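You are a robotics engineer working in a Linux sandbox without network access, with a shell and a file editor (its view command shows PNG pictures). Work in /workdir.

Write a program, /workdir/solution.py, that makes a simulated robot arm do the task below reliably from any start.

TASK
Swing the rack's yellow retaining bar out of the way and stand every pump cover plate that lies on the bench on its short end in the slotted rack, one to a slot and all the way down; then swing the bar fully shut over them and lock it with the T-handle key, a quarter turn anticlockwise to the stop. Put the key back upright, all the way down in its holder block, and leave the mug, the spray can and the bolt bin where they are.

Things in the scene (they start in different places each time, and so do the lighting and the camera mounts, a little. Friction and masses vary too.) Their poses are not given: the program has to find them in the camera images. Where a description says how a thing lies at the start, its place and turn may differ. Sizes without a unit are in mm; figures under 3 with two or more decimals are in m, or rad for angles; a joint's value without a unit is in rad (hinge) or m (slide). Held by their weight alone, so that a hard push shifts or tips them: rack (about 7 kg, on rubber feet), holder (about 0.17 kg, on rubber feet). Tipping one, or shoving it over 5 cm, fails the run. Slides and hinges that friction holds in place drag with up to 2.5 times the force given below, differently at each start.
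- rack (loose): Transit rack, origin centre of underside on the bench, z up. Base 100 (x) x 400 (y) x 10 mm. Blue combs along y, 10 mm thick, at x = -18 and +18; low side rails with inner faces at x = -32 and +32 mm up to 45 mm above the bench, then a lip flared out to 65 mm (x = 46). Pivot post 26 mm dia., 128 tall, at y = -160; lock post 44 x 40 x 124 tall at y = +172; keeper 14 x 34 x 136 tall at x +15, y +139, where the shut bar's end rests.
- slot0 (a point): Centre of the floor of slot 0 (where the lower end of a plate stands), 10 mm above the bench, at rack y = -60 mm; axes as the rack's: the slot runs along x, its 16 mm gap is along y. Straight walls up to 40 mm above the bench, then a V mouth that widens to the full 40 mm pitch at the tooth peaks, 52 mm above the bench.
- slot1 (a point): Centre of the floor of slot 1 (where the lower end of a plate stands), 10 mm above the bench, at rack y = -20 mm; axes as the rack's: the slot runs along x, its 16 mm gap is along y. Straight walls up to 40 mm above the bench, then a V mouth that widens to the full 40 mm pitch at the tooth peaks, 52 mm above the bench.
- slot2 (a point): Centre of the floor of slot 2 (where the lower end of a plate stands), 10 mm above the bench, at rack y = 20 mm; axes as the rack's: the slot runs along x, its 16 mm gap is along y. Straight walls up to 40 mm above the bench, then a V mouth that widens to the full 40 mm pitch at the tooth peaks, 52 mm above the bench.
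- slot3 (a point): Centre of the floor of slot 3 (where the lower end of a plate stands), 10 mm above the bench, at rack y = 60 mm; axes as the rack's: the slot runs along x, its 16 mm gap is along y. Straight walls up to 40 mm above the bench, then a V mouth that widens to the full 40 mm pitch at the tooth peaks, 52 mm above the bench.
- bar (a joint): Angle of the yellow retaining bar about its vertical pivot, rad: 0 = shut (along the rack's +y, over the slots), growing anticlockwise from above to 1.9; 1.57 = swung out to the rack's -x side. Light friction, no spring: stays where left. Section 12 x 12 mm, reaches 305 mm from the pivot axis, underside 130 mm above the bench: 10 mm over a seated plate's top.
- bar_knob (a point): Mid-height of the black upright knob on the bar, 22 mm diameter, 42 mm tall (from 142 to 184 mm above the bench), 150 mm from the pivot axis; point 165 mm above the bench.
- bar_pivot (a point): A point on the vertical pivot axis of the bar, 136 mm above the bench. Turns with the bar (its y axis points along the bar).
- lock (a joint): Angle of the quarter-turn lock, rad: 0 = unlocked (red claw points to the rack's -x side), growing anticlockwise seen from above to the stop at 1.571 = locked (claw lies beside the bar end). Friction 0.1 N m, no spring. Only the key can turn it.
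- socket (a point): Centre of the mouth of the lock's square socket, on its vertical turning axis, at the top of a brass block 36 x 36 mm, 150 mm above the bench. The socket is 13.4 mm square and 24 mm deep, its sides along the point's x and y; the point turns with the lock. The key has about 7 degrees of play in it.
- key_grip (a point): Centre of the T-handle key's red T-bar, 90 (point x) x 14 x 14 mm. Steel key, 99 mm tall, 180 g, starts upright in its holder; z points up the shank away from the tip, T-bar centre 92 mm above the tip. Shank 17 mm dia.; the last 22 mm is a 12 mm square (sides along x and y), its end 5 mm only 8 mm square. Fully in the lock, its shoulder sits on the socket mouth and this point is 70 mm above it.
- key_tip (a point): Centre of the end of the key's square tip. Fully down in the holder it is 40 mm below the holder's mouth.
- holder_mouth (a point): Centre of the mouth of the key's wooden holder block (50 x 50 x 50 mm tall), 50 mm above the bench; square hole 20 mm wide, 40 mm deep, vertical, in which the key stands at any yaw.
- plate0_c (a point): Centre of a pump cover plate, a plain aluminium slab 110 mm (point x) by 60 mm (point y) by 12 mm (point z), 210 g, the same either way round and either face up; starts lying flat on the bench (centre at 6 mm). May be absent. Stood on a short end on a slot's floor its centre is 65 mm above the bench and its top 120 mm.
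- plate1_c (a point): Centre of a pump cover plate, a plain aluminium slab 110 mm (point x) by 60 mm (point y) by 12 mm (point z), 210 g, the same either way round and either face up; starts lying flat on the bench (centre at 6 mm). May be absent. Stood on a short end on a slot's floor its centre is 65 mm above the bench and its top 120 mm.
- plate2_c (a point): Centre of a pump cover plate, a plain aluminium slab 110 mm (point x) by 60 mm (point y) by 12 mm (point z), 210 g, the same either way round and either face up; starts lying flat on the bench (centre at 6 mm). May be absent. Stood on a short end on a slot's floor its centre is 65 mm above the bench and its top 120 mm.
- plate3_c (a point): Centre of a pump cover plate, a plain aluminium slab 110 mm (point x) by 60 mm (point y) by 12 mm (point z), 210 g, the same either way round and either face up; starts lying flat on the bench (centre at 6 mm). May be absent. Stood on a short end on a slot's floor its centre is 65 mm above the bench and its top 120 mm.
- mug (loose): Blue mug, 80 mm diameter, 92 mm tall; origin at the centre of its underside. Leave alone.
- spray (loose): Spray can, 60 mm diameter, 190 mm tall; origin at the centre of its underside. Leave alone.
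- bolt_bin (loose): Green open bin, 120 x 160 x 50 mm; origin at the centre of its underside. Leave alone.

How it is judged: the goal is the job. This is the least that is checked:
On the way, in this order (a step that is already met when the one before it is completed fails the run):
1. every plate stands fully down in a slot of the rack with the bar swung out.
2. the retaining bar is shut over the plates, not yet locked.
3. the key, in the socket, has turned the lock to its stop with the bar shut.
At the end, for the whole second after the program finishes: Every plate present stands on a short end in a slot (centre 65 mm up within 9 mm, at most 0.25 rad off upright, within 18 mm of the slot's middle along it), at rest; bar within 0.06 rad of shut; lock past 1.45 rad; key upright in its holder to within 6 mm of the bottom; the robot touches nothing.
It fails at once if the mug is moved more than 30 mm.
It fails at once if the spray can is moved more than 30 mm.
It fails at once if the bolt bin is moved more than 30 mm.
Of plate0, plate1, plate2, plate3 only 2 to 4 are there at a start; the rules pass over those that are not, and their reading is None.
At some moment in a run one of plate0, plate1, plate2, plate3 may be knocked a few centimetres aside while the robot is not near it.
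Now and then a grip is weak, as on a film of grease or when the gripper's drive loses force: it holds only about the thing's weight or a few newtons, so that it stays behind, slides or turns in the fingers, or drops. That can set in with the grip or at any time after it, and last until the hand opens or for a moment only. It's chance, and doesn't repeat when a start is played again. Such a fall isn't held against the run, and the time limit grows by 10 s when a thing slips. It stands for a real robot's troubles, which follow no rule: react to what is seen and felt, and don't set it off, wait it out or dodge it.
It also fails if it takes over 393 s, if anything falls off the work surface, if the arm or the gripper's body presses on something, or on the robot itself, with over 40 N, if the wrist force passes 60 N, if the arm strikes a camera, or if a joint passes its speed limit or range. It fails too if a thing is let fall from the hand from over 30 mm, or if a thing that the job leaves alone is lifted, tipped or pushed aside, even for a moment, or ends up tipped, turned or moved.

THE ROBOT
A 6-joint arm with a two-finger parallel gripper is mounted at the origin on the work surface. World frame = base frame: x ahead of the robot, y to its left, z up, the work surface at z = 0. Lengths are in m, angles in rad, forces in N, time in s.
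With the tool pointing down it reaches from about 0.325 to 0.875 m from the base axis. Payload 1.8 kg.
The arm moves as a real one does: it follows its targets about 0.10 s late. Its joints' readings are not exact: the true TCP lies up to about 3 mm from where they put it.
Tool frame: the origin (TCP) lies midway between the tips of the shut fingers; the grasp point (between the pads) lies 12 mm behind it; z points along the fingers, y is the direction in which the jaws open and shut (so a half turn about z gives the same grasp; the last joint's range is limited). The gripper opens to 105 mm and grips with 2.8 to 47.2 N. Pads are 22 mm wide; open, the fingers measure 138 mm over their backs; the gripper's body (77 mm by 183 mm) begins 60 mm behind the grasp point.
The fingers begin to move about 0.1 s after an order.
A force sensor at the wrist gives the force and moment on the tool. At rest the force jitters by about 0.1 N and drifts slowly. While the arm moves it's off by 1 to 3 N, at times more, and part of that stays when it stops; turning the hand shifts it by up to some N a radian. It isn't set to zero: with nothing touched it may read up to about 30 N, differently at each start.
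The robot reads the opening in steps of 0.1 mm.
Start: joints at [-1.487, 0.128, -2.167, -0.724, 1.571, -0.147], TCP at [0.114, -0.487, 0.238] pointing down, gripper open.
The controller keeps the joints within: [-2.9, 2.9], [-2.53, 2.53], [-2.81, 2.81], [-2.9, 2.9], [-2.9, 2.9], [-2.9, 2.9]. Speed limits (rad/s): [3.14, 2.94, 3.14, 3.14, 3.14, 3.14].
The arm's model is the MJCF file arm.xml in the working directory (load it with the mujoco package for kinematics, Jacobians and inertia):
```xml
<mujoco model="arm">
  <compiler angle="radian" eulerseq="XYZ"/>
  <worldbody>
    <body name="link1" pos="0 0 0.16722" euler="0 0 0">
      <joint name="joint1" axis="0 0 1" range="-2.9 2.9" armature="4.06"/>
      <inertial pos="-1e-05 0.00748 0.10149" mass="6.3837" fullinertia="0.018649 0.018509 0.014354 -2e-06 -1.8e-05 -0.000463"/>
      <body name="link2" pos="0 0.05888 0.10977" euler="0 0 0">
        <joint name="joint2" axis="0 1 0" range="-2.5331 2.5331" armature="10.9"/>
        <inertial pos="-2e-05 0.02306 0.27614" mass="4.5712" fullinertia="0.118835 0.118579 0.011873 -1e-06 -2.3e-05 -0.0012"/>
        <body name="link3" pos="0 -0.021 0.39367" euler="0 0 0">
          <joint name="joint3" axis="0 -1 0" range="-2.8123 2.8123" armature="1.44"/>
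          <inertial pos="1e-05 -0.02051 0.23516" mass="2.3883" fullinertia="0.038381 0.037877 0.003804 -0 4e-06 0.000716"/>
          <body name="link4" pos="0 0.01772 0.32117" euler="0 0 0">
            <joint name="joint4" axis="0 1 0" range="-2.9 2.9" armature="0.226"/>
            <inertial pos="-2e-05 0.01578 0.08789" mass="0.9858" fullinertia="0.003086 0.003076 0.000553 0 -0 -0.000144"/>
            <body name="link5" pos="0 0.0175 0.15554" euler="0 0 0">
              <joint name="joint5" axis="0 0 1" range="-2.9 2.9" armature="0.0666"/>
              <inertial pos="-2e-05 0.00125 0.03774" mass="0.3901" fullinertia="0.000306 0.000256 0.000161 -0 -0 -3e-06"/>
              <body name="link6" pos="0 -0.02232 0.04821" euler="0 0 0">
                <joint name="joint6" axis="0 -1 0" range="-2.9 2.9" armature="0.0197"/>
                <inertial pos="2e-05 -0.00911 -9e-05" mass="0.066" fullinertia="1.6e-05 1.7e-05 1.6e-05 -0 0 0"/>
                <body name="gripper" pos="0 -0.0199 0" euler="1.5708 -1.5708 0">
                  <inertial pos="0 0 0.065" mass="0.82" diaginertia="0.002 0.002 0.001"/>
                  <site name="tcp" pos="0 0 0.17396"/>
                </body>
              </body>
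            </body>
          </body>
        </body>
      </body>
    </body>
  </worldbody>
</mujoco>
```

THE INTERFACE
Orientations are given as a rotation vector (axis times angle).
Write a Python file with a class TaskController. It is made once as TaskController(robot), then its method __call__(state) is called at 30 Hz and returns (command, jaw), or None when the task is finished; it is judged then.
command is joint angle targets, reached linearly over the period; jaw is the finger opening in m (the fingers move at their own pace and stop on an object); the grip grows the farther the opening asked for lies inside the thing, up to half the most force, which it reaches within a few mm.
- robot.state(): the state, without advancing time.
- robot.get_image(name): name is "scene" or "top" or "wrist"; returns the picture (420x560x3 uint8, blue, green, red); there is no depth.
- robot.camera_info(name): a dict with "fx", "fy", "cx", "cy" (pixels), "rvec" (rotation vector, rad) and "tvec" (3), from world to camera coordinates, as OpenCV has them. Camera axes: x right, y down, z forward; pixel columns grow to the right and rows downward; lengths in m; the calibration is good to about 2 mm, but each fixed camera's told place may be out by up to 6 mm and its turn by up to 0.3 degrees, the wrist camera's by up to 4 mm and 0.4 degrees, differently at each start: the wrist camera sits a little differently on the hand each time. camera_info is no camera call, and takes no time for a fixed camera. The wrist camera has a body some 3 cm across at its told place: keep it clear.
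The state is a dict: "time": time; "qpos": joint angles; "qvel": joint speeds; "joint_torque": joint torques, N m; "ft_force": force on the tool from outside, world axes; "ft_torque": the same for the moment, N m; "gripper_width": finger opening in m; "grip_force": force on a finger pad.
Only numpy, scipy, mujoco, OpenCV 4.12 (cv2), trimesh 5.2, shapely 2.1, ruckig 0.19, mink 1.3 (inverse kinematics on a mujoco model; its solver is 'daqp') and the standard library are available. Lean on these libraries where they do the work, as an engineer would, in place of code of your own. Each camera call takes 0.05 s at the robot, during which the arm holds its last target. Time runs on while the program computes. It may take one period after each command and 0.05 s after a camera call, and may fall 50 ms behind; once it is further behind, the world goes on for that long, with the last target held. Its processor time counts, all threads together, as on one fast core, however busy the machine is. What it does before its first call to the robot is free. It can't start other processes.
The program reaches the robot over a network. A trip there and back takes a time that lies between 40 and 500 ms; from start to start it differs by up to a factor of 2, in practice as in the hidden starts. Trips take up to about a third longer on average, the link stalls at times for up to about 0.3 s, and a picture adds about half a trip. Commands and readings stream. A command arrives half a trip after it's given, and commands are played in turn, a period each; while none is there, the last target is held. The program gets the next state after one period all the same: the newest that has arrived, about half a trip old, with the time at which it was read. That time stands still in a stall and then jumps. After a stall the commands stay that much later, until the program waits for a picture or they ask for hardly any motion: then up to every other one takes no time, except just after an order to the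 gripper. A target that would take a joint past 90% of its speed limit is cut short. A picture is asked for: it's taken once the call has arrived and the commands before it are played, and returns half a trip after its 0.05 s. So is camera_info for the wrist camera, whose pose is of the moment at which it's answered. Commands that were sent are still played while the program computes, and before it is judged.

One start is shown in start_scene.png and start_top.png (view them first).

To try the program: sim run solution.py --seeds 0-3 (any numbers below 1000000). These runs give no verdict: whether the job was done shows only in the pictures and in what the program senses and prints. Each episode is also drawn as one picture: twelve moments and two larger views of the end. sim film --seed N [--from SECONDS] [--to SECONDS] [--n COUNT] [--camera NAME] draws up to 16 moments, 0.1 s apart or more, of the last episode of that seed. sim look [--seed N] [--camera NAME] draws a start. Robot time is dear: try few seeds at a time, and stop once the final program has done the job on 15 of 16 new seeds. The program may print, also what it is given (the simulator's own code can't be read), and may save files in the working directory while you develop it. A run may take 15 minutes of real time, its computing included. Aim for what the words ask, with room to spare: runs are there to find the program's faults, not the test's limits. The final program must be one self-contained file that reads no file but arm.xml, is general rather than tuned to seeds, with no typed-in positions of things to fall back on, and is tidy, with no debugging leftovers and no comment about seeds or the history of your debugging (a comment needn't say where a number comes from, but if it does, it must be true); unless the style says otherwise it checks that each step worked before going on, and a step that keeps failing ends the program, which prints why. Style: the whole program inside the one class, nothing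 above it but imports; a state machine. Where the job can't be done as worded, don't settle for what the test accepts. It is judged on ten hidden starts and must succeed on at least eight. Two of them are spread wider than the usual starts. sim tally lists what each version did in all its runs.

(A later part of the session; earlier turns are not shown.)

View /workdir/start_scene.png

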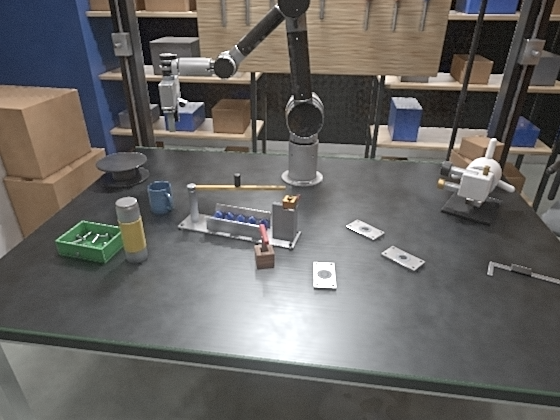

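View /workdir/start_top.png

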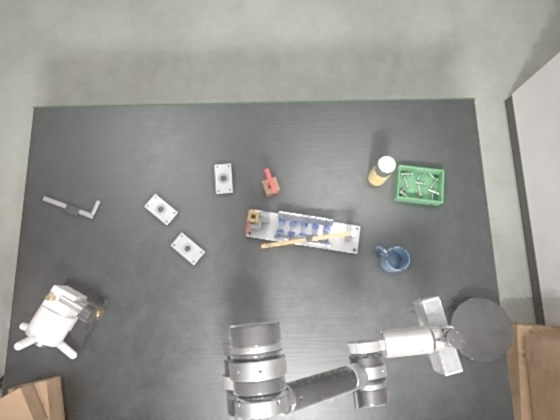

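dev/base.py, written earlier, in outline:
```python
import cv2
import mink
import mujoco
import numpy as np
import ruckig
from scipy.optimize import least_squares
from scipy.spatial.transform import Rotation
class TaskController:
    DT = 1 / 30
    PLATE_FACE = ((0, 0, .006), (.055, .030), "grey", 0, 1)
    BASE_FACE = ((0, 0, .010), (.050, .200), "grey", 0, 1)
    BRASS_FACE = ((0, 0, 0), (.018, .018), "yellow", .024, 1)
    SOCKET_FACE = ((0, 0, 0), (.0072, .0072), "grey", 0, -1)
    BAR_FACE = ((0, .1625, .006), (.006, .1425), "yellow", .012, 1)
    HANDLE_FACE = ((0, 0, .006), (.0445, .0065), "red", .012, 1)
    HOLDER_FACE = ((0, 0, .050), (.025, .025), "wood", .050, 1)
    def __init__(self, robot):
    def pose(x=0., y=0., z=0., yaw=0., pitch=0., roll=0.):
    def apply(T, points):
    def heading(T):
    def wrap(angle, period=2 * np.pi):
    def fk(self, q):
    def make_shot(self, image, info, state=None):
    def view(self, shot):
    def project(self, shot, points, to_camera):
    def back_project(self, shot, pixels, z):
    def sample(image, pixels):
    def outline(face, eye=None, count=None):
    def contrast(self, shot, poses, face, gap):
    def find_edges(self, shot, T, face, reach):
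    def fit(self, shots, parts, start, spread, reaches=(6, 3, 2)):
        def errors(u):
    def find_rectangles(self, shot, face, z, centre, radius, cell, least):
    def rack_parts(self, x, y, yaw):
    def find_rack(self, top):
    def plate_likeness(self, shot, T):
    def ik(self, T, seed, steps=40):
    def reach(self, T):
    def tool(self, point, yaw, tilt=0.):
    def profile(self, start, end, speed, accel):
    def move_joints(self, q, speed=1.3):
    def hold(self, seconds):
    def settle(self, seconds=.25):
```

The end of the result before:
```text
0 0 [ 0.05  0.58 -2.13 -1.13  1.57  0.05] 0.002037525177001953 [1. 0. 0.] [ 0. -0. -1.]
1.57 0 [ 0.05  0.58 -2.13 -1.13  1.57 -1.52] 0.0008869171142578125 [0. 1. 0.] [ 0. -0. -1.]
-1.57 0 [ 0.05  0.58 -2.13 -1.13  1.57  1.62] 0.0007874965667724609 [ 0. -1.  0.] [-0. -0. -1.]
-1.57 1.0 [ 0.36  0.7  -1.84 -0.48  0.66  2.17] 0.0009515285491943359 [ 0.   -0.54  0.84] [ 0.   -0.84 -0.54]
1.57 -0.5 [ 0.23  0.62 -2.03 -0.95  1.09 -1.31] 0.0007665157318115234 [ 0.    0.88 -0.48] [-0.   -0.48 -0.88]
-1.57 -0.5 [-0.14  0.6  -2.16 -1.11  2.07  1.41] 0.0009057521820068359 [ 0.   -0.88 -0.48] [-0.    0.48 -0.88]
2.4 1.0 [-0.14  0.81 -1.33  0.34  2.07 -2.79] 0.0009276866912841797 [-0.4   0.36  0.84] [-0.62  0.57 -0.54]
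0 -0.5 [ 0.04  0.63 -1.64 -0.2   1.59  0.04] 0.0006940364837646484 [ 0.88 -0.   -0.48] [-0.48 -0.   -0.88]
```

```bash
cd /workdir; sim run dev/probe2.py --seeds 0
```

```text
seed 0: ran (89.18 s, 1.1 s of it while the program computed)
  peaks (forces smoothed over 0.04 s; joint_speed as a share of its limit): {'wrist_N': 32.45, 'joint_speed': 0.41}
  printed:
    [-3.1 -2.2  0.6  4.6  4.3  2.3  0.  -1.8 -2.8 -1.1 -3.6  0.1] [0.6  0.79 0.73 0.98 1.   0.89 1.  ]
    [0.51440399 0.10577012 1.44482594]
      cmd z 4.5 act 5.16 [-0.17 -0.02  0.05]
      cmd z 4.0 act 3.92 [0.05 0.01 0.05]
      cmd z 3.5 act 3.33 [-0.26 -0.02  0.26]
      cmd z 3.0 act 3.11 [-0.04  0.12 -0.04]
      cmd z 2.5 act 2.4 [-0.05  0.01 -0.01]
      cmd z 2.0 act 2.03 [-0.09 -0.07  0.02]
      cmd z 1.5 act 1.36 [-0.29 -0.19  0.13]
      cmd z 1.0 act 0.97 [-0.33 -0.03  0.11]
      cmd z 0.5 act 0.45 [-0.05 -0.21  0.13]
      cmd z 0.0 act 0.04 [ 0.14 -0.05  0.68]
      cmd z -0.5 act -0.02 [-7.86  0.02 13.06]
       hold [-7.81 -0.1  13.04]
       hold [-7.84 -0.07 13.04]
       hold [-7.850e+00  1.000e-02  1.314e+01]
      cmd z 12.83 act 12.44 [-0.06 -0.06  0.06]
      cmd z 12.33 act 12.87 [-0.11 -0.11 -0.29]
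      cmd z 11.83 act 11.79 [-0.11  0.05 -0.31]
      cmd z 11.33 act 10.97 [-0.29 -0.32 -0.49]
      cmd z 10.83 act 10.5 [-0.26 -0.22 -0.28]
      cmd z 10.33 act 10.3 [-0.19 -0.13 -0.25]
      cmd z 9.83 act 9.44 [-0.83 -0.23  0.58]
      cmd z 9.33 act 9.89 [-0.14  0.04 -0.18]
      cmd z 8.83 act 9.34 [ 0.35 -2.99  3.74]
      cmd z 8.33 act 9.05 [ 1.41 -2.2  11.38]
      cmd z 7.83 act 9.05 [ 1.43 -2.1  11.32]
      cmd z 7.33 act 8.85 [-3.32 -0.26 22.94]
       hold [-3.29 -0.39 22.91]
       hold [-3.23 -0.29 22.87]
       hold [-3.26 -0.3  22.91]
    jaw 0.064 0.0644 14.3 [-9.6 -0.1  5.7]
    jaw 0.061 0.06131999999999999 14.2 [-9.3  1.4  5.3]
    jaw 0.06 0.06034 14.4 [-9.8  1.5  5.7]
    jaw 0.059 0.059919999999999994 23.9 [-10.1   1.7   5.9]
    jaw 0.058 0.059919999999999994 23.9 [-10.    1.6   6. ]
    jaw 0.057 0.059919999999999994 23.9 [-10.1   1.7   5.9]
    jaw 0.055 0.059919999999999994 23.9 [-10.1   1.6   5.9]
    jaw 0.05 0.059919999999999994 23.9 [-10.1   1.6   6. ]
    jaw 0.03 0.059919999999999994 23.9 [-10.1   1.7   6.1]
    jaw 0 0.059919999999999994 23.9 [-10.1   1.7   6. ]
    [  3.0863403    0.41144397 -25.35662445] [ 3.91480109 -1.73948255  0.48083693]
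seed 0 drawn, picture: /workdir/pics/film_2_0.png
1 run
```

```bash
cd /workdir; python -c "
import cv2,numpy as np,pickle
S,L=pickle.load(open('data/p2.pkl','rb'))
I=[s['im'] for s in S[2:]]
print([s['tag'] for s in S]); I=I[1:8]+I[11:]
I+= [I[0]*0]*(15-len(I))
cv2.imwrite('m.png',np.vstack([np.hstack(I[k*3:k*3+3]) for k in range(5)]))
for s in S: print(s['tag'],s['st']['ft_force'].round(1),s['st']['ft_torque'].round(3),s['st']['qvel'].round(3),((s['st']['qpos']-s['q'])*1e3).round(1))
"
```

View /workdir/m.png

```text
['', '', 'cal', 'cal', 'cal', 'cal', 'cal', 'cal', 'cal', 'cal', 'cal', 'cal', 'cal', 'pre', 'open', 'shut', 'lift', 'up', 'upright', '', 'back']
 [ 3.   5.8 -9.5] [ 0.199 -0.027  0.062] [-0.    -0.003 -0.001  0.002  0.002  0.001] [ 0. -0. -0. -0.  0.  0.]
 [ 2.9  5.7 -9.6] [ 0.198 -0.014  0.055] [-0.    -0.001 -0.001 -0.001 -0.001 -0.   ] [ 0. -0. -0.  0. -0.  0.]
cal [ 1.7  5.2 -9.6] [ 0.126 -0.013  0.014] [ 0.001  0.003  0.003  0.002 -0.001 -0.   ] [-1.2 -0.3 -0.   0.6  0.   0.1]
cal [ 3.6  5.7 -9.7] [ 0.246 -0.033  0.057] [ 0.002  0.001 -0.006  0.001  0.002  0.   ] [ 0.4  0.4  0.5  0.4 -0.  -0.1]
cal [ 3.4  5.5 -9.6] [ 0.241 -0.039  0.064] [-0.001 -0.003  0.001 -0.    -0.003 -0.003] [ 0.9  0.2  0.  -0.1 -0.   0.1]
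cal [ 3.1  5.6 -9.5] [-0.277  0.093  0.031] [ 0.001  0.001  0.002  0.004  0.001 -0.002] [ 1.5 -0.1 -0.6 -0.5 -0.1  0.1]
cal [ 1.8  5.4 -9.6] [ 0.119 -0.028  0.002] [ 0.006 -0.001 -0.003 -0.003 -0.    -0.   ] [-0.4  0.4  0.5  0.5  0.2 -0.1]
cal [ 2.   3.9 -9.5] [ 0.126 -0.155 -0.05 ] [-0.004  0.003  0.     0.    -0.     0.003] [ 0.2 -0.4 -0.5 -0.7  0.  -0.1]
cal [ 2.3  4.  -9. ] [ 0.59  -0.246 -0.005] [ 0.002  0.001 -0.002 -0.003  0.001 -0.002] [-0.2  0.3  0.6  0.7 -0.  -0.3]
cal [ 2.1  3.9 -9.4] [ 0.118 -0.145 -0.046] [ 0.002  0.001  0.007  0.004 -0.003  0.   ] [ 0.4  1.1 -0.5 -0.6 -0.2  0. ]
cal [ 1.9  5.3 -9.8] [ 0.126 -0.029  0.002] [-0.003  0.001 -0.001 -0.002  0.001  0.   ] [-0.   0.1  0.4  0.5 -0.   0.1]
cal [ 2.   5.2 -9.6] [ 0.122 -0.043 -0.002] [ 0.003 -0.001 -0.001  0.003 -0.003 -0.003] [ 0.2 -2.4  0.4 -0.1 -0.   0.2]
cal [ 1.7  5.  -9.6] [ 0.085 -0.041 -0.005] [-0.002  0.001  0.003  0.001 -0.004 -0.002] [ 0.8  1.3 -0.4 -0.5 -0.  -0.1]
pre [  3.2   5.3 -10.3] [ 0.975 -0.063  0.14 ] [ 0.001 -0.001 -0.001 -0.001 -0.     0.002] [-0.2  1.   0.2  0.1 -0.3 -0. ]
open [ 0.3  4.9 12.8] [-2.559  1.625 -0.333] [-0.002  0.001  0.001 -0.002 -0.001  0.   ] [ 0.1  3.3  1.5 -3.5 -1.8 -0.4]
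shut [-9.8  6.5 18.7] [-3.328  2.515 -1.936] [-0.004 -0.002  0.    -0.001 -0.003  0.   ] [ 1.7  3.3  1.2 -3.3 -1.4 -0.3]
lift [  3.3   5.2 -12.6] [ 1.385 -0.119  0.141] [ 0.     0.001  0.    -0.    -0.001  0.002] [ 1.6 -1.   0.1 -0.   0.5  0.2]
up [  3.2   5.  -12.5] [ 1.363 -0.104  0.118] [ 0.001  0.002  0.003  0.002 -0.003 -0.   ] [-0.5 -1.3 -0.4  0.2  0.5  0.2]
upright [  2.1   4.  -11. ] [ 0.827 -0.295 -0.019] [-0.004 -0.003 -0.005 -0.006  0.001 -0.003] [ 0.1  0.4  0.8  0.8 -0.4 -0.1]
 [  2.2   4.  -11.1] [ 0.822 -0.285 -0.011] [ 0.    -0.002  0.003 -0.001 -0.    -0.002] [-0.   0.   0.   0.  -0.  -0.1]
back [  3.2   5.  -12.4] [ 1.37  -0.12   0.112] [-0.002 -0.002 -0.004  0.001  0.    -0.002] [-0.1  1.1  0.4  0.2 -0.4  0. ]
```

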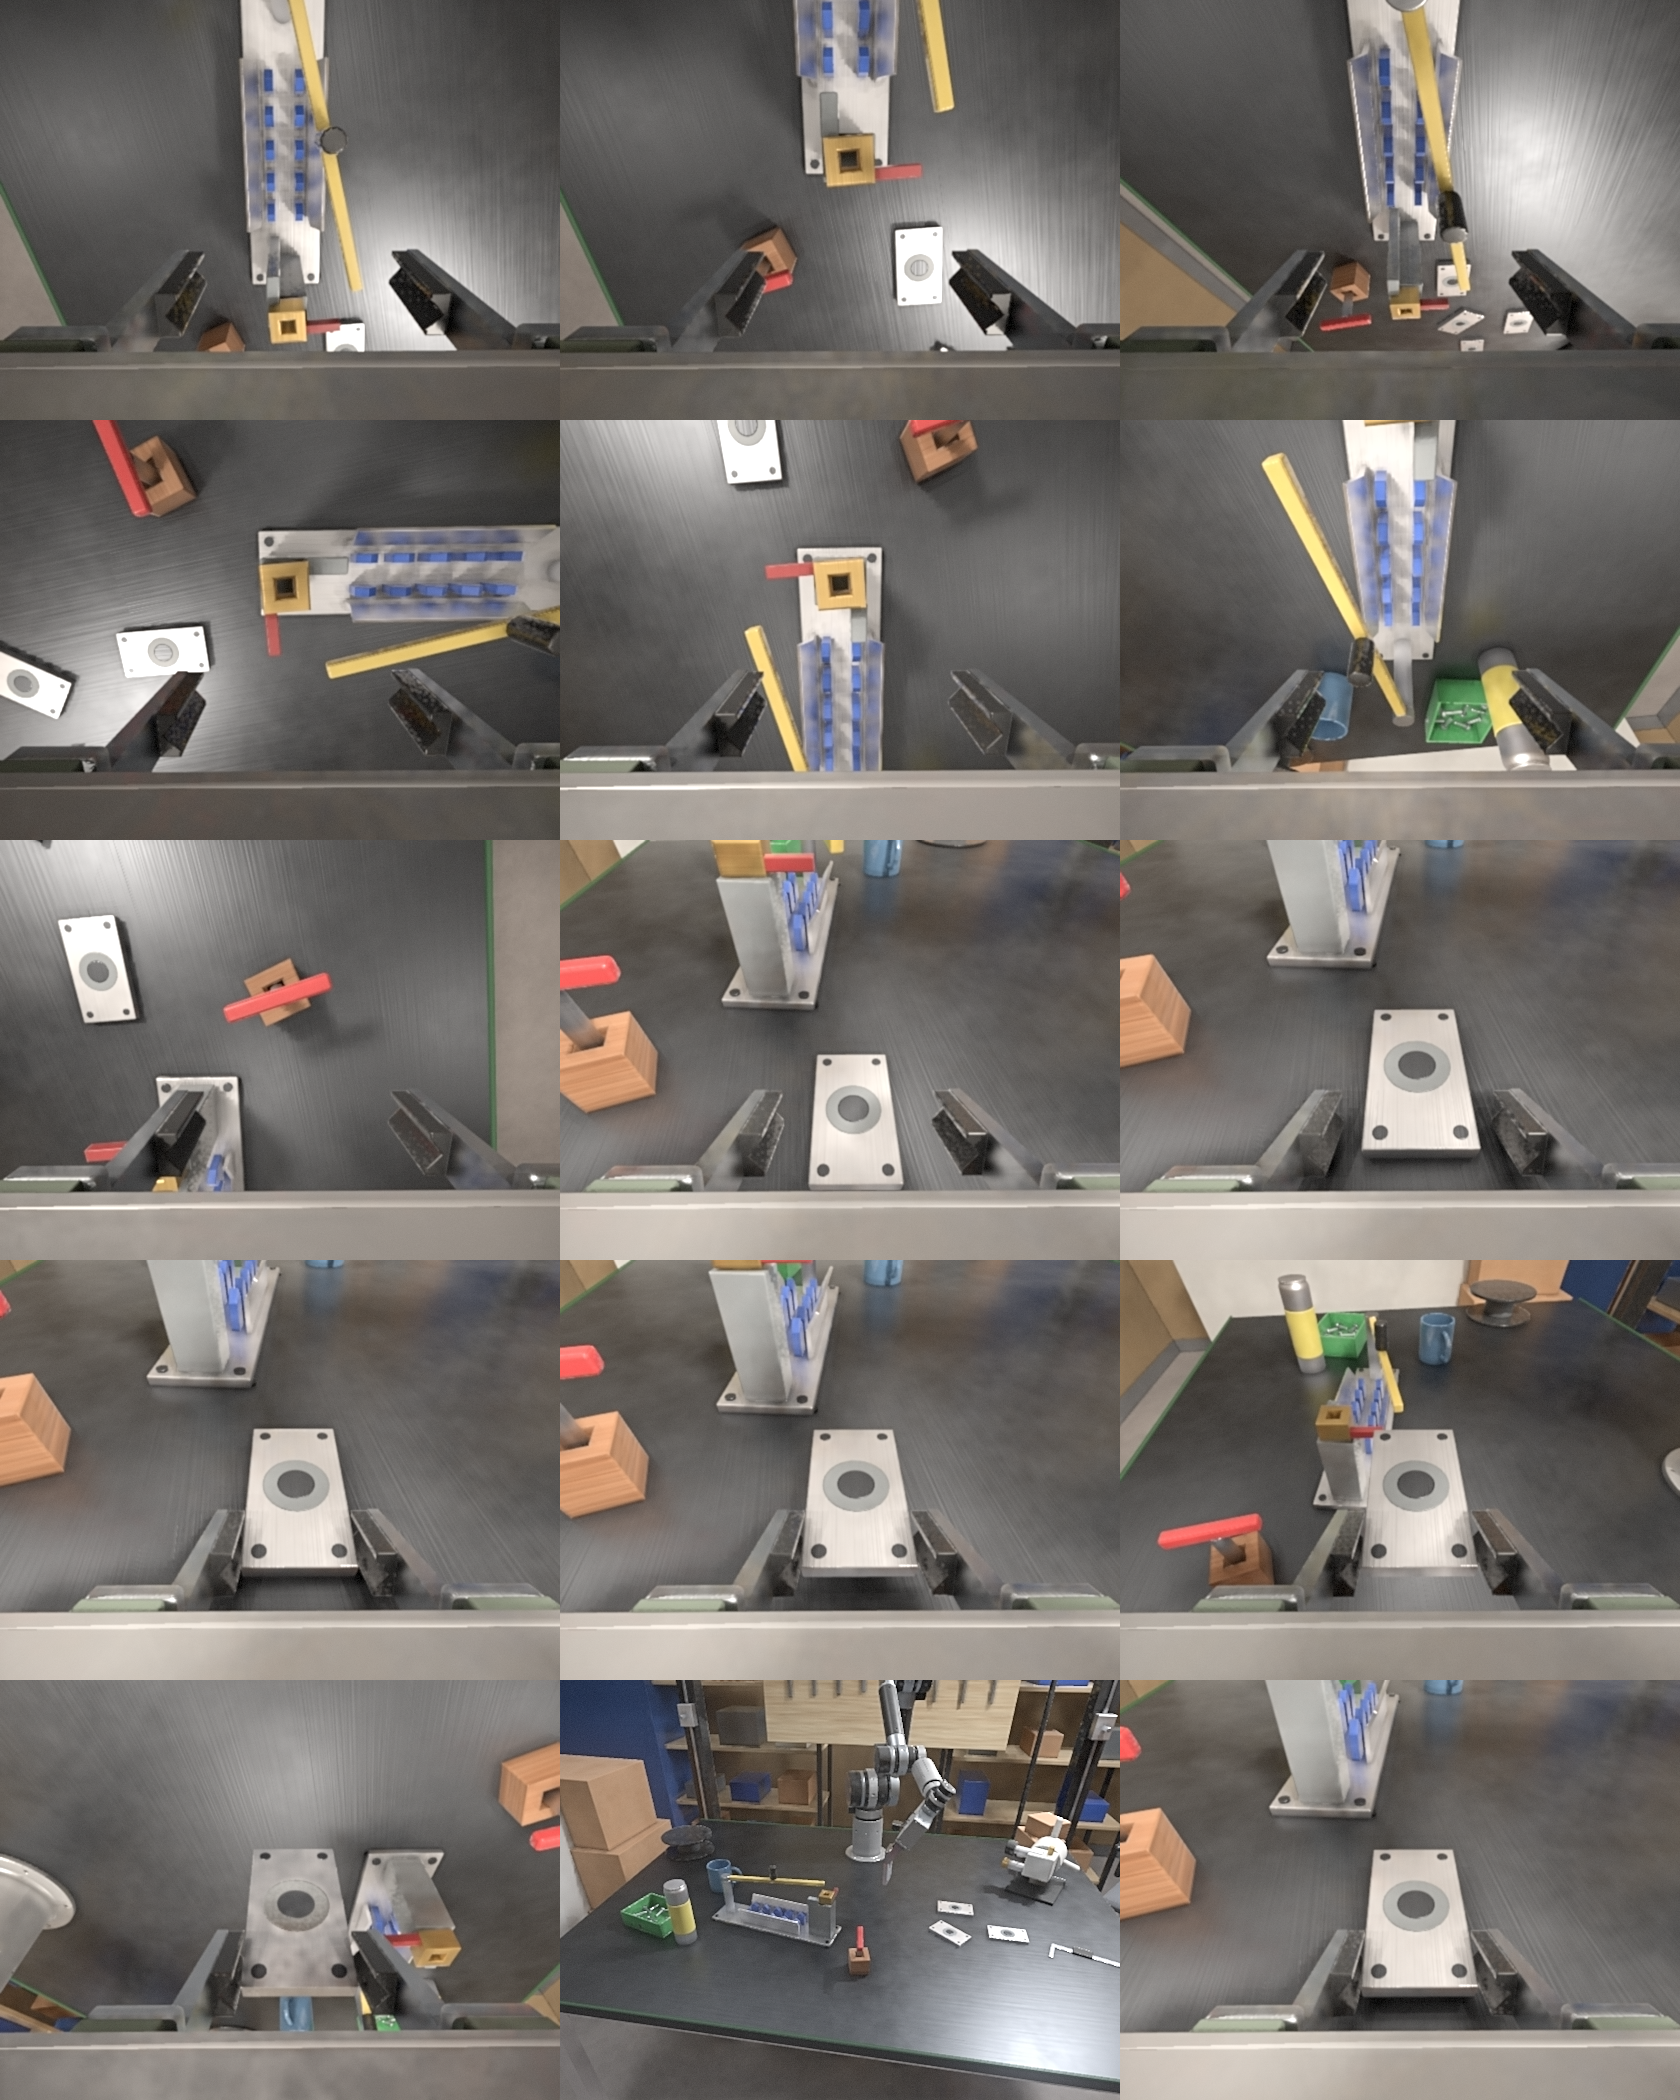

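```bash
cd /workdir; cat > dev/t4.py <<'E'
import sys,pickle; sys.path.insert(0,'dev')
from base import *
np.set_printoptions(precision=2,suppress=True,linewidth=170)
c=TaskController(None); c.joint_offset=np.array([0,-1.8,-2.8,-1.1,-3.6,.1])*1e-3
S,L=pickle.load(open('data/p2.pkl','rb'))
t0=[s for s in S if s['tag']=='open'][0]['st']['time']
for i,(st,q,j) in enumerate(L):
    if (t0-9<st['time']<t0+11 and i%4==0): print(round(st['time'],2),c.fk(q)[:3,3]*1e3,(c.fk(st['qpos'])[:3,3]-c.fk(q)[:3,3])*1e3,st['ft_force'],st['joint_torque'],j)
E
python dev/t4.py
```

```text
53.16 [517.87 133.36  10.55] [-0.31 -0.48 -0.34] [  3.18   5.07 -10.3 ] [ -3.44 -15.94  15.86  -5.55  -1.11   0.83] 0.085
53.28 [517.87 133.36  10.31] [-0.08 -0.39 -0.07] [  3.33   4.82 -10.19] [ -2.61 -15.41  15.95  -4.8   -1.2    0.83] 0.085
53.42 [517.87 133.36  10.31] [ 0.02 -0.33 -0.04] [  3.3    5.25 -10.37] [ -1.86 -13.11  16.14  -5.    -1.28   0.86] 0.085
53.53 [517.87 133.36  10.31] [ 0.02 -0.34 -0.04] [  3.21   5.08 -10.38] [ -1.2  -12.92  16.31  -4.97  -1.34   0.86] 0.085
53.68 [517.87 133.36  10.31] [ 0.02 -0.34 -0.04] [  3.24   5.05 -10.33] [ -0.32 -13.    16.36  -4.93  -1.44   0.94] 0.085
54.03 [517.87 133.36   9.81] [ 0.13 -0.41  0.55] [  3.21   5.11 -10.36] [  1.74 -13.05  16.7   -4.83  -1.34   0.87] 0.085
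54.17 [517.87 133.36   9.81] [ 0.13 -0.41  0.54] [  3.12   4.99 -10.36] [  2.42 -12.59  16.78  -4.76  -1.37   0.65] 0.085
54.29 [517.87 133.36   9.81] [-0.05 -0.49  0.16] [  3.37   5.11 -10.23] [  3.23 -14.64  17.08  -5.2   -1.31   0.59] 0.085
54.43 [517.87 133.36   9.81] [-0.24 -0.57 -0.43] [ 3.12  5.52 -9.34] [  4.05 -16.04  17.29  -4.87  -1.19   0.44] 0.085
54.77 [517.87 133.36   9.55] [-0.12 -0.52 -0.15] [ 2.64  5.22 -9.51] [  5.99 -19.21  17.84  -5.    -1.03   0.44] 0.085
54.89 [517.87 133.36   9.31] [-0.12 -0.52  0.1 ] [ 2.64  5.15 -9.53] [  6.77 -20.44  18.05  -4.94  -1.     0.39] 0.085
55.0 [517.87 133.36   9.31] [-0.12 -0.52  0.1 ] [ 2.61  5.18 -9.52] [  7.44 -19.36  18.24  -5.14  -0.95   0.32] 0.085
55.13 [517.87 133.36   9.31] [-0.12 -0.52  0.1 ] [ 2.59  5.02 -9.55] [  8.12 -17.9   18.6   -5.53  -0.88   0.3 ] 0.085
55.28 [517.87 133.36   9.31] [ 0.06 -0.44  0.14] [ 2.7   5.   -9.66] [  9.04 -17.5   18.89  -5.05  -0.85   0.31] 0.085
55.62 [517.87 133.36   8.81] [ 1.02 -0.02  1.05] [  3.36   5.2  -10.36] [ 11.   -16.01  16.76  -4.88  -0.67   0.17] 0.085
55.74 [517.87 133.36   8.81] [ 1.02 -0.02  1.05] [  3.36   5.4  -10.29] [ 11.74 -15.4   16.78  -4.87  -0.57   0.13] 0.085
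55.9 [517.87 133.36   8.81] [ 1.01 -0.02  0.99] [  3.58   5.48 -10.18] [ 12.64 -12.73  16.2   -5.08  -0.6    0.08] 0.085
56.02 [517.87 133.36   8.81] [ 0.9  -0.1   0.48] [ 3.89  5.99 -6.15] [ 13.34 -14.44  15.34  -4.57  -0.44   0.02] 0.085
56.35 [517.87 133.36   8.55] [0.86 0.29 0.75] [ 4.14  2.07 -6.36] [ 12.86 -13.13  13.15  -4.22  -0.12   0.  ] 0.085
56.48 [517.87 133.36   8.31] [0.87 0.29 1.  ] [ 4.07  1.86 -6.26] [ 12.97 -12.87  12.28  -3.97   0.09   0.06] 0.085
56.62 [517.87 133.36   8.31] [0.87 0.29 1.01] [ 4.14  2.   -6.33] [12.89 -9.49 11.49 -4.    0.22 -0.03] 0.085
56.76 [517.87 133.36   8.31] [0.85 0.23 0.71] [4.94 3.19 1.35] [ 12.9  -11.15  11.17  -4.26   0.28   0.01] 0.085
56.88 [517.87 133.36   8.31] [0.86 0.23 0.72] [4.85 3.13 1.35] [ 12.85 -11.22  11.13  -4.25   0.25   0.01] 0.085
57.22 [517.87 133.36   7.81] [0.85 0.23 1.21] [4.82 3.09 1.32] [ 12.84 -11.2   11.23  -4.28   0.3   -0.04] 0.085
57.35 [517.87 133.36   7.81] [0.85 0.23 1.22] [4.91 3.12 1.33] [ 12.89 -10.86  11.19  -4.25   0.32  -0.02] 0.085
57.49 [517.87 133.36   7.81] [0.85 0.23 1.21] [4.88 3.15 1.22] [12.85 -7.6  11.32 -4.65  0.34  0.02] 0.085
57.62 [517.87 133.36   7.81] [0.86 0.23 1.21] [4.88 3.09 1.27] [12.86 -7.62 11.32 -4.8   0.28  0.01] 0.085
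57.93 [517.87 133.36   7.55] [0.85 0.23 1.47] [4.94 3.12 1.3 ] [12.84 -7.73 11.32 -4.77  0.28 -0.03] 0.085
58.06 [517.87 133.36   7.31] [0.85 0.23 1.71] [4.91 3.18 1.34] [12.8  -7.7  11.31 -4.75  0.27  0.04] 0.085
58.2 [517.87 133.36   7.31] [0.85 0.23 1.71] [4.91 3.06 1.41] [12.83 -6.01 11.42 -4.92  0.31  0.01] 0.085
58.33 [517.87 133.36   7.31] [0.95 0.21 1.51] [ 0.18  4.96 12.82] [12.85 -6.68 11.44 -4.85  0.43  0.01] 0.085
58.48 [517.87 133.36   7.31] [0.95 0.21 1.5 ] [ 0.19  4.86 12.8 ] [12.88 -6.88 11.47 -4.79  0.49 -0.02] 0.085
58.8 [517.87 133.36   7.31] [0.95 0.21 1.51] [ 0.1   4.92 12.73] [12.9  -6.87 11.46 -4.92  0.48 -0.04] 0.085
58.92 [517.87 133.36   7.31] [0.95 0.21 1.5 ] [ 0.21  4.98 12.75] [12.84 -6.83 11.45 -4.83  0.48  0.11] 0.085
59.05 [517.87 133.36   7.31] [0.95 0.21 1.51] [ 0.15  5.08 12.8 ] [12.85 -6.87 11.44 -4.86  0.47 -0.04] 0.085
59.4 [517.87 133.36   7.31] [0.95 0.21 1.5 ] [ 0.29  5.02 12.77] [12.91 -6.83 11.52 -4.79  0.48  0.07] 0.085
59.52 [517.87 133.36   7.31] [0.95 0.21 1.5 ] [ 0.1   4.97 12.75] [12.91 -6.86 11.46 -4.88  0.54  0.02] 0.085
59.66 [517.87 133.36   7.31] [0.95 0.2  1.5 ] [ 0.17  5.06 12.71] [12.89 -6.87 11.51 -4.92  0.49  0.02] 0.085
59.99 [517.87 133.36   7.31] [0.95 0.21 1.5 ] [ 0.2   4.97 12.79] [12.84 -6.83 11.48 -4.87  0.5   0.06] 0.085
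60.13 [517.87 133.36   7.31] [0.95 0.21 1.5 ] [ 0.28  4.92 12.72] [12.87 -6.82 11.42 -4.89  0.48 -0.01] 0.085
60.25 [517.87 133.36   7.31] [0.95 0.21 1.5 ] [ 0.31  5.05 12.76] [12.88 -6.89 11.46 -4.92  0.46  0.  ] 0.085
60.57 [517.87 133.36   8.82] [ 0.95  0.2  -0.02] [ 0.21  5.   12.74] [12.86 -6.85 11.45 -4.87  0.48  0.01] 0.085
60.7 [517.87 133.36   9.78] [ 0.95  0.21 -0.97] [ 0.28  4.94 12.75] [12.85 -7.27 11.5  -4.84  0.52  0.02] 0.085
60.84 [517.87 133.36   9.78] [ 0.95  0.21 -0.97] [ 0.32  4.95 12.86] [ 12.85 -20.19  10.93  -3.54   0.5    0.02] 0.085
60.98 [517.87 133.36   9.78] [ 0.95  0.21 -0.97] [ 0.3   4.99 12.83] [ 12.89 -24.56  10.74  -2.5    0.48  -0.04] 0.085
61.1 [517.87 133.36   9.78] [ 0.95  0.21 -0.96] [ 0.32  4.99 12.84] [ 12.82 -24.2   10.71  -2.42   0.45   0.05] 0.085
61.42 [517.87 133.36   9.78] [ 0.95  0.21 -0.96] [ 0.16  4.9  12.74] [ 12.88 -24.05  10.77  -2.43   0.49  -0.03] 0.085
61.53 [517.87 133.36   9.78] [ 0.95  0.21 -0.97] [ 0.16  4.9  12.77] [ 12.86 -24.06  10.7   -2.34   0.54   0.03] 0.085
61.69 [517.87 133.36   9.78] [ 0.95  0.21 -0.96] [ 0.22  4.94 12.71] [ 12.94 -24.05  10.73  -2.4    0.54  -0.01] 0.085
62.14 [517.87 133.36   9.78] [ 0.95  0.21 -0.97] [ 0.31  5.04 12.68] [ 12.88 -24.12  10.73  -2.4    0.5    0.02] 0.064
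62.27 [517.87 133.36   9.78] [ 0.95  0.21 -0.96] [ 0.28  4.96 12.78] [ 12.85 -24.02  10.73  -2.36   0.49  -0.02] 0.064
62.42 [517.87 133.36   9.78] [ 0.57  0.56 -1.09] [-11.08   5.01  20.16] [  9.36 -24.04  10.74  -2.43   0.48  -0.  ] 0.064
62.75 [517.87 133.36   9.78] [ 0.51  0.96 -1.07] [-9.74  4.74 18.54] [  9.77 -24.08  10.71  -2.41   0.48   0.01] 0.061
62.88 [517.87 133.36   9.78] [ 0.51  0.96 -1.07] [-9.65  4.73 18.5 ] [  9.86 -24.02  10.77  -2.43   0.51   0.01] 0.061
63.01 [517.87 133.36   9.78] [ 0.53  0.99 -1.06] [-8.86  6.16 17.82] [  9.79 -24.09  10.73  -2.43   0.47   0.  ] 0.061
63.38 [517.87 133.36   9.78] [ 0.52  1.   -1.06] [-8.99  6.29 18.12] [  9.84 -24.04  10.72  -2.41   0.44  -0.04] 0.06
63.51 [517.87 133.36   9.78] [ 0.53  1.   -1.06] [-9.04  6.25 18.08] [  9.89 -24.04  10.72  -2.37   0.51   0.06] 0.06
63.63 [517.87 133.36   9.78] [ 0.53  1.   -1.06] [-8.83  6.22 17.96] [  9.81 -24.06  10.75  -2.32   0.47   0.01] 0.06
63.96 [517.87 133.36   9.78] [ 0.51  1.   -1.07] [-9.55  6.44 18.38] [  9.78 -24.13  10.75  -2.43   0.5    0.03] 0.059
64.08 [517.87 133.36   9.78] [ 0.51  1.   -1.07] [-9.58  6.37 18.46] [  9.85 -24.12  10.68  -2.4    0.54  -0.05] 0.059
64.26 [517.87 133.36   9.78] [ 0.51  1.   -1.07] [-9.87  6.5  18.65] [  9.78 -24.01  10.7   -2.38   0.54   0.09] 0.059
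64.58 [517.87 133.36   9.78] [ 0.51  1.   -1.07] [-9.77  6.6  18.74] [  9.89 -24.05  10.8   -2.35   0.52   0.02] 0.058
64.69 [517.87 133.36   9.78] [ 0.5   1.   -1.07] [-9.73  6.52 18.67] [  9.86 -24.16  10.72  -2.39   0.47   0.04] 0.058
64.85 [517.87 133.36   9.78] [ 0.5   1.   -1.07] [-9.76  6.49 18.69] [  9.74 -24.05  10.72  -2.4    0.48   0.04] 0.058
65.17 [517.87 133.36   9.78] [ 0.51  1.   -1.07] [-9.83  6.55 18.69] [  9.86 -24.06  10.73  -2.39   0.49   0.03] 0.057
65.3 [517.87 133.36   9.78] [ 0.51  1.   -1.07] [-9.79  6.42 18.72] [  9.81 -24.03  10.73  -2.41   0.47   0.04] 0.057
65.42 [517.87 133.36   9.78] [ 0.51  1.   -1.07] [-9.88  6.49 18.63] [  9.84 -24.06  10.72  -2.38   0.48  -0.03] 0.057
65.84 [517.87 133.36   9.78] [ 0.51  1.   -1.07] [-9.75  6.47 18.63] [  9.9  -24.08  10.75  -2.42   0.53  -0.03] 0.055
65.98 [517.87 133.36   9.78] [ 0.51  1.   -1.07] [-9.79  6.58 18.72] [  9.79 -24.08  10.69  -2.36   0.47   0.02] 0.055
66.08 [517.87 133.36   9.78] [ 0.51  1.   -1.07] [-9.77  6.44 18.74] [  9.88 -24.12  10.74  -2.42   0.52  -0.01] 0.055
66.45 [517.87 133.36   9.78] [ 0.51  1.   -1.07] [-9.84  6.47 18.68] [  9.79 -24.08  10.73  -2.44   0.51   0.05] 0.05
66.58 [517.87 133.36   9.78] [ 0.51  1.   -1.07] [-9.76  6.56 18.63] [  9.8  -24.04  10.72  -2.36   0.48   0.03] 0.05
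66.72 [517.87 133.36   9.78] [ 0.51  1.   -1.07] [-9.68  6.49 18.72] [  9.8  -24.06  10.73  -2.41   0.55   0.01] 0.05
67.07 [517.87 133.36   9.78] [ 0.51  1.   -1.07] [-9.76  6.55 18.68] [  9.79 -24.07  10.73  -2.38   0.49   0.02] 0.03
67.19 [517.87 133.36   9.78] [ 0.51  1.   -1.07] [-9.78  6.52 18.65] [  9.79 -24.08  10.74  -2.37   0.53   0.02] 0.03
67.33 [517.87 133.36   9.78] [ 0.51  1.   -1.07] [-9.82  6.57 18.68] [  9.83 -24.07  10.7   -2.48   0.48  -0.02] 0.03
67.66 [517.87 133.36   9.78] [ 0.51  1.01 -1.07] [-9.71  6.51 18.66] [  9.78 -24.1   10.81  -2.39   0.47   0.04] 0
67.79 [517.87 133.36   9.78] [ 0.51  1.   -1.07] [-9.7   6.52 18.69] [  9.82 -24.11  10.74  -2.44   0.53   0.02] 0
67.91 [517.87 133.36   9.78] [ 0.51  1.   -1.07] [-9.88  6.51 18.63] [  9.86 -24.06  10.72  -2.46   0.47   0.08] 0
68.26 [517.87 133.36   9.78] [ 0.51  1.   -1.07] [-9.77  6.43 18.7 ] [  9.83 -24.09  10.76  -2.4    0.49  -0.01] 0
68.38 [517.87 133.36   9.78] [ 0.51  1.   -1.07] [-9.75  6.5  18.7 ] [  9.79 -24.07  10.67  -2.33   0.5   -0.  ] 0
68.53 [517.87 133.36   9.78] [ 0.51  1.   -1.07] [-9.75  6.43 18.67] [  9.78 -24.09  10.69  -2.42   0.44   0.04] 0
68.99 [517.87 133.36  10.93] [ 0.51  1.   -2.22] [-9.82  6.44 18.68] [  9.81 -24.09  10.74  -2.44   0.51   0.03] 0
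69.12 [517.86 133.36  16.53] [ 0.51  1.   -7.82] [-9.76  6.5  18.67] [  9.81 -24.14  10.64  -2.41   0.46   0.05] 0
69.24 [517.86 133.36  23.13] [  0.51   1.   -14.43] [-9.8   6.47 18.69] [  9.88 -37.15  10.27  -1.19   0.48   0.  ] 0
69.37 [517.86 133.36  29.74] [ -0.1    0.95 -20.31] [  2.38   5.32 -12.34] [  9.84 -55.     9.14   0.23   0.03   0.04] 0
69.49 [517.87 133.36  36.23] [ -0.41   0.84 -21.9 ] [  3.41   5.53 -13.34] [  8.36 -57.75   6.81   0.36  -0.04  -0.01] 0
69.62 [517.87 133.36  39.65] [  0.7    1.33 -15.96] [  3.32   5.12 -12.65] [  6.54 -50.56   4.12   0.4   -0.1   -0.02] 0
69.78 [517.87 133.36  39.78] [ 1.49  1.68 -5.81] [  3.52   5.37 -12.27] [  4.52 -47.95   1.01   0.35  -0.25  -0.14] 0
69.91 [517.87 133.36  39.78] [ 1.62  1.73 -0.2 ] [  4.31   5.34 -11.31] [  2.88 -42.58   0.04   0.39  -0.36  -0.22] 0
70.06 [517.87 133.36  39.78] [0.31 1.16 0.65] [  3.34   5.2  -12.77] [  0.87 -43.32   1.81   0.25  -0.4   -0.17] 0
70.46 [517.87 133.36  39.91] [-0.03  1.01  0.35] [  3.46   5.32 -12.52] [ -4.5  -37.79   1.48   0.3   -0.77  -0.29] 0
70.63 [517.87 133.36  43.52] [-0.05  1.   -3.27] [  3.33   5.36 -12.51] [ -6.8  -35.53   1.54   0.3   -0.9   -0.37] 0
70.77 [517.85 133.36  55.13] [ -0.11   0.97 -14.9 ] [  3.35   5.36 -12.29] [ -8.56 -37.94   1.53   0.37  -0.97  -0.38] 0
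70.9 [517.87 133.36  73.35] [ -1.4    0.41 -32.89] [  3.64   5.19 -13.4 ] [-10.33 -64.61   2.08   0.35  -1.1   -0.48] 0
71.02 [517.87 133.37  92.94] [ -2.19   0.07 -45.43] [  2.74   5.09 -13.84] [-11.89 -57.11   4.54   0.12  -1.23  -0.46] 0
71.15 [517.87 133.37 112.54] [ -2.54  -0.09 -50.35] [  3.12   5.32 -12.83] [-13.59 -60.81  12.6    0.65  -1.3   -0.45] 0
71.29 [517.87 133.37 132.13] [ -4.63  -1.   -50.05] [  2.74   5.04 -13.41] [-13.69 -50.65  20.9    0.55  -1.3   -0.51] 0
71.41 [517.87 133.37 151.72] [ -4.44  -0.92 -52.12] [  4.02   5.66 -11.87] [-13.61 -49.72  20.03   0.75  -1.28  -0.5 ] 0
71.55 [517.88 133.37 171.31] [ -4.4   -0.9  -50.99] [  3.4    5.11 -12.58] [-13.63 -49.74  20.96   0.72  -1.32  -0.53] 0
71.69 [517.88 133.37 190.29] [ -4.39  -0.89 -49.3 ] [  3.37   5.42 -12.44] [-13.63 -49.07  21.55   0.7   -1.3   -0.53] 0
71.82 [517.87 133.36 203.94] [ -4.34  -0.87 -44.67] [  2.93   5.19 -12.7 ] [-13.59 -48.26  22.09   0.74  -1.26  -0.5 ] 0
71.97 [517.88 133.37 209.32] [ -4.23  -0.83 -28.24] [  3.12   4.97 -12.38] [-13.66 -45.3   22.28   0.64  -1.31  -0.52] 0
72.09 [517.88 133.37 209.77] [ -3.84  -0.66 -12.8 ] [  3.48   5.23 -11.72] [-14.17 -38.07  22.48   0.45  -1.32  -0.53] 0
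72.22 [517.88 133.37 209.77] [-2.03 -0.4  -2.78] [  3.72   5.15 -12.09] [-11.32 -36.54  20.87   0.36  -1.49  -0.63] 0
72.36 [517.88 133.37 209.77] [-1.08 -0.63 -0.42] [  3.18   4.82 -12.78] [-11.12 -37.53  22.12   0.21  -1.52  -0.61] 0
72.49 [517.88 133.37 209.77] [-0.64 -0.45  0.04] [  3.36   5.06 -12.54] [-10.93 -34.67  22.3    0.27  -1.57  -0.55] 0
72.93 [517.7  133.23 209.8 ] [ 0.19 -0.1   0.58] [  3.08   5.04 -12.63] [ -9.27 -27.28  22.44   0.13  -1.73  -0.74] 0
```

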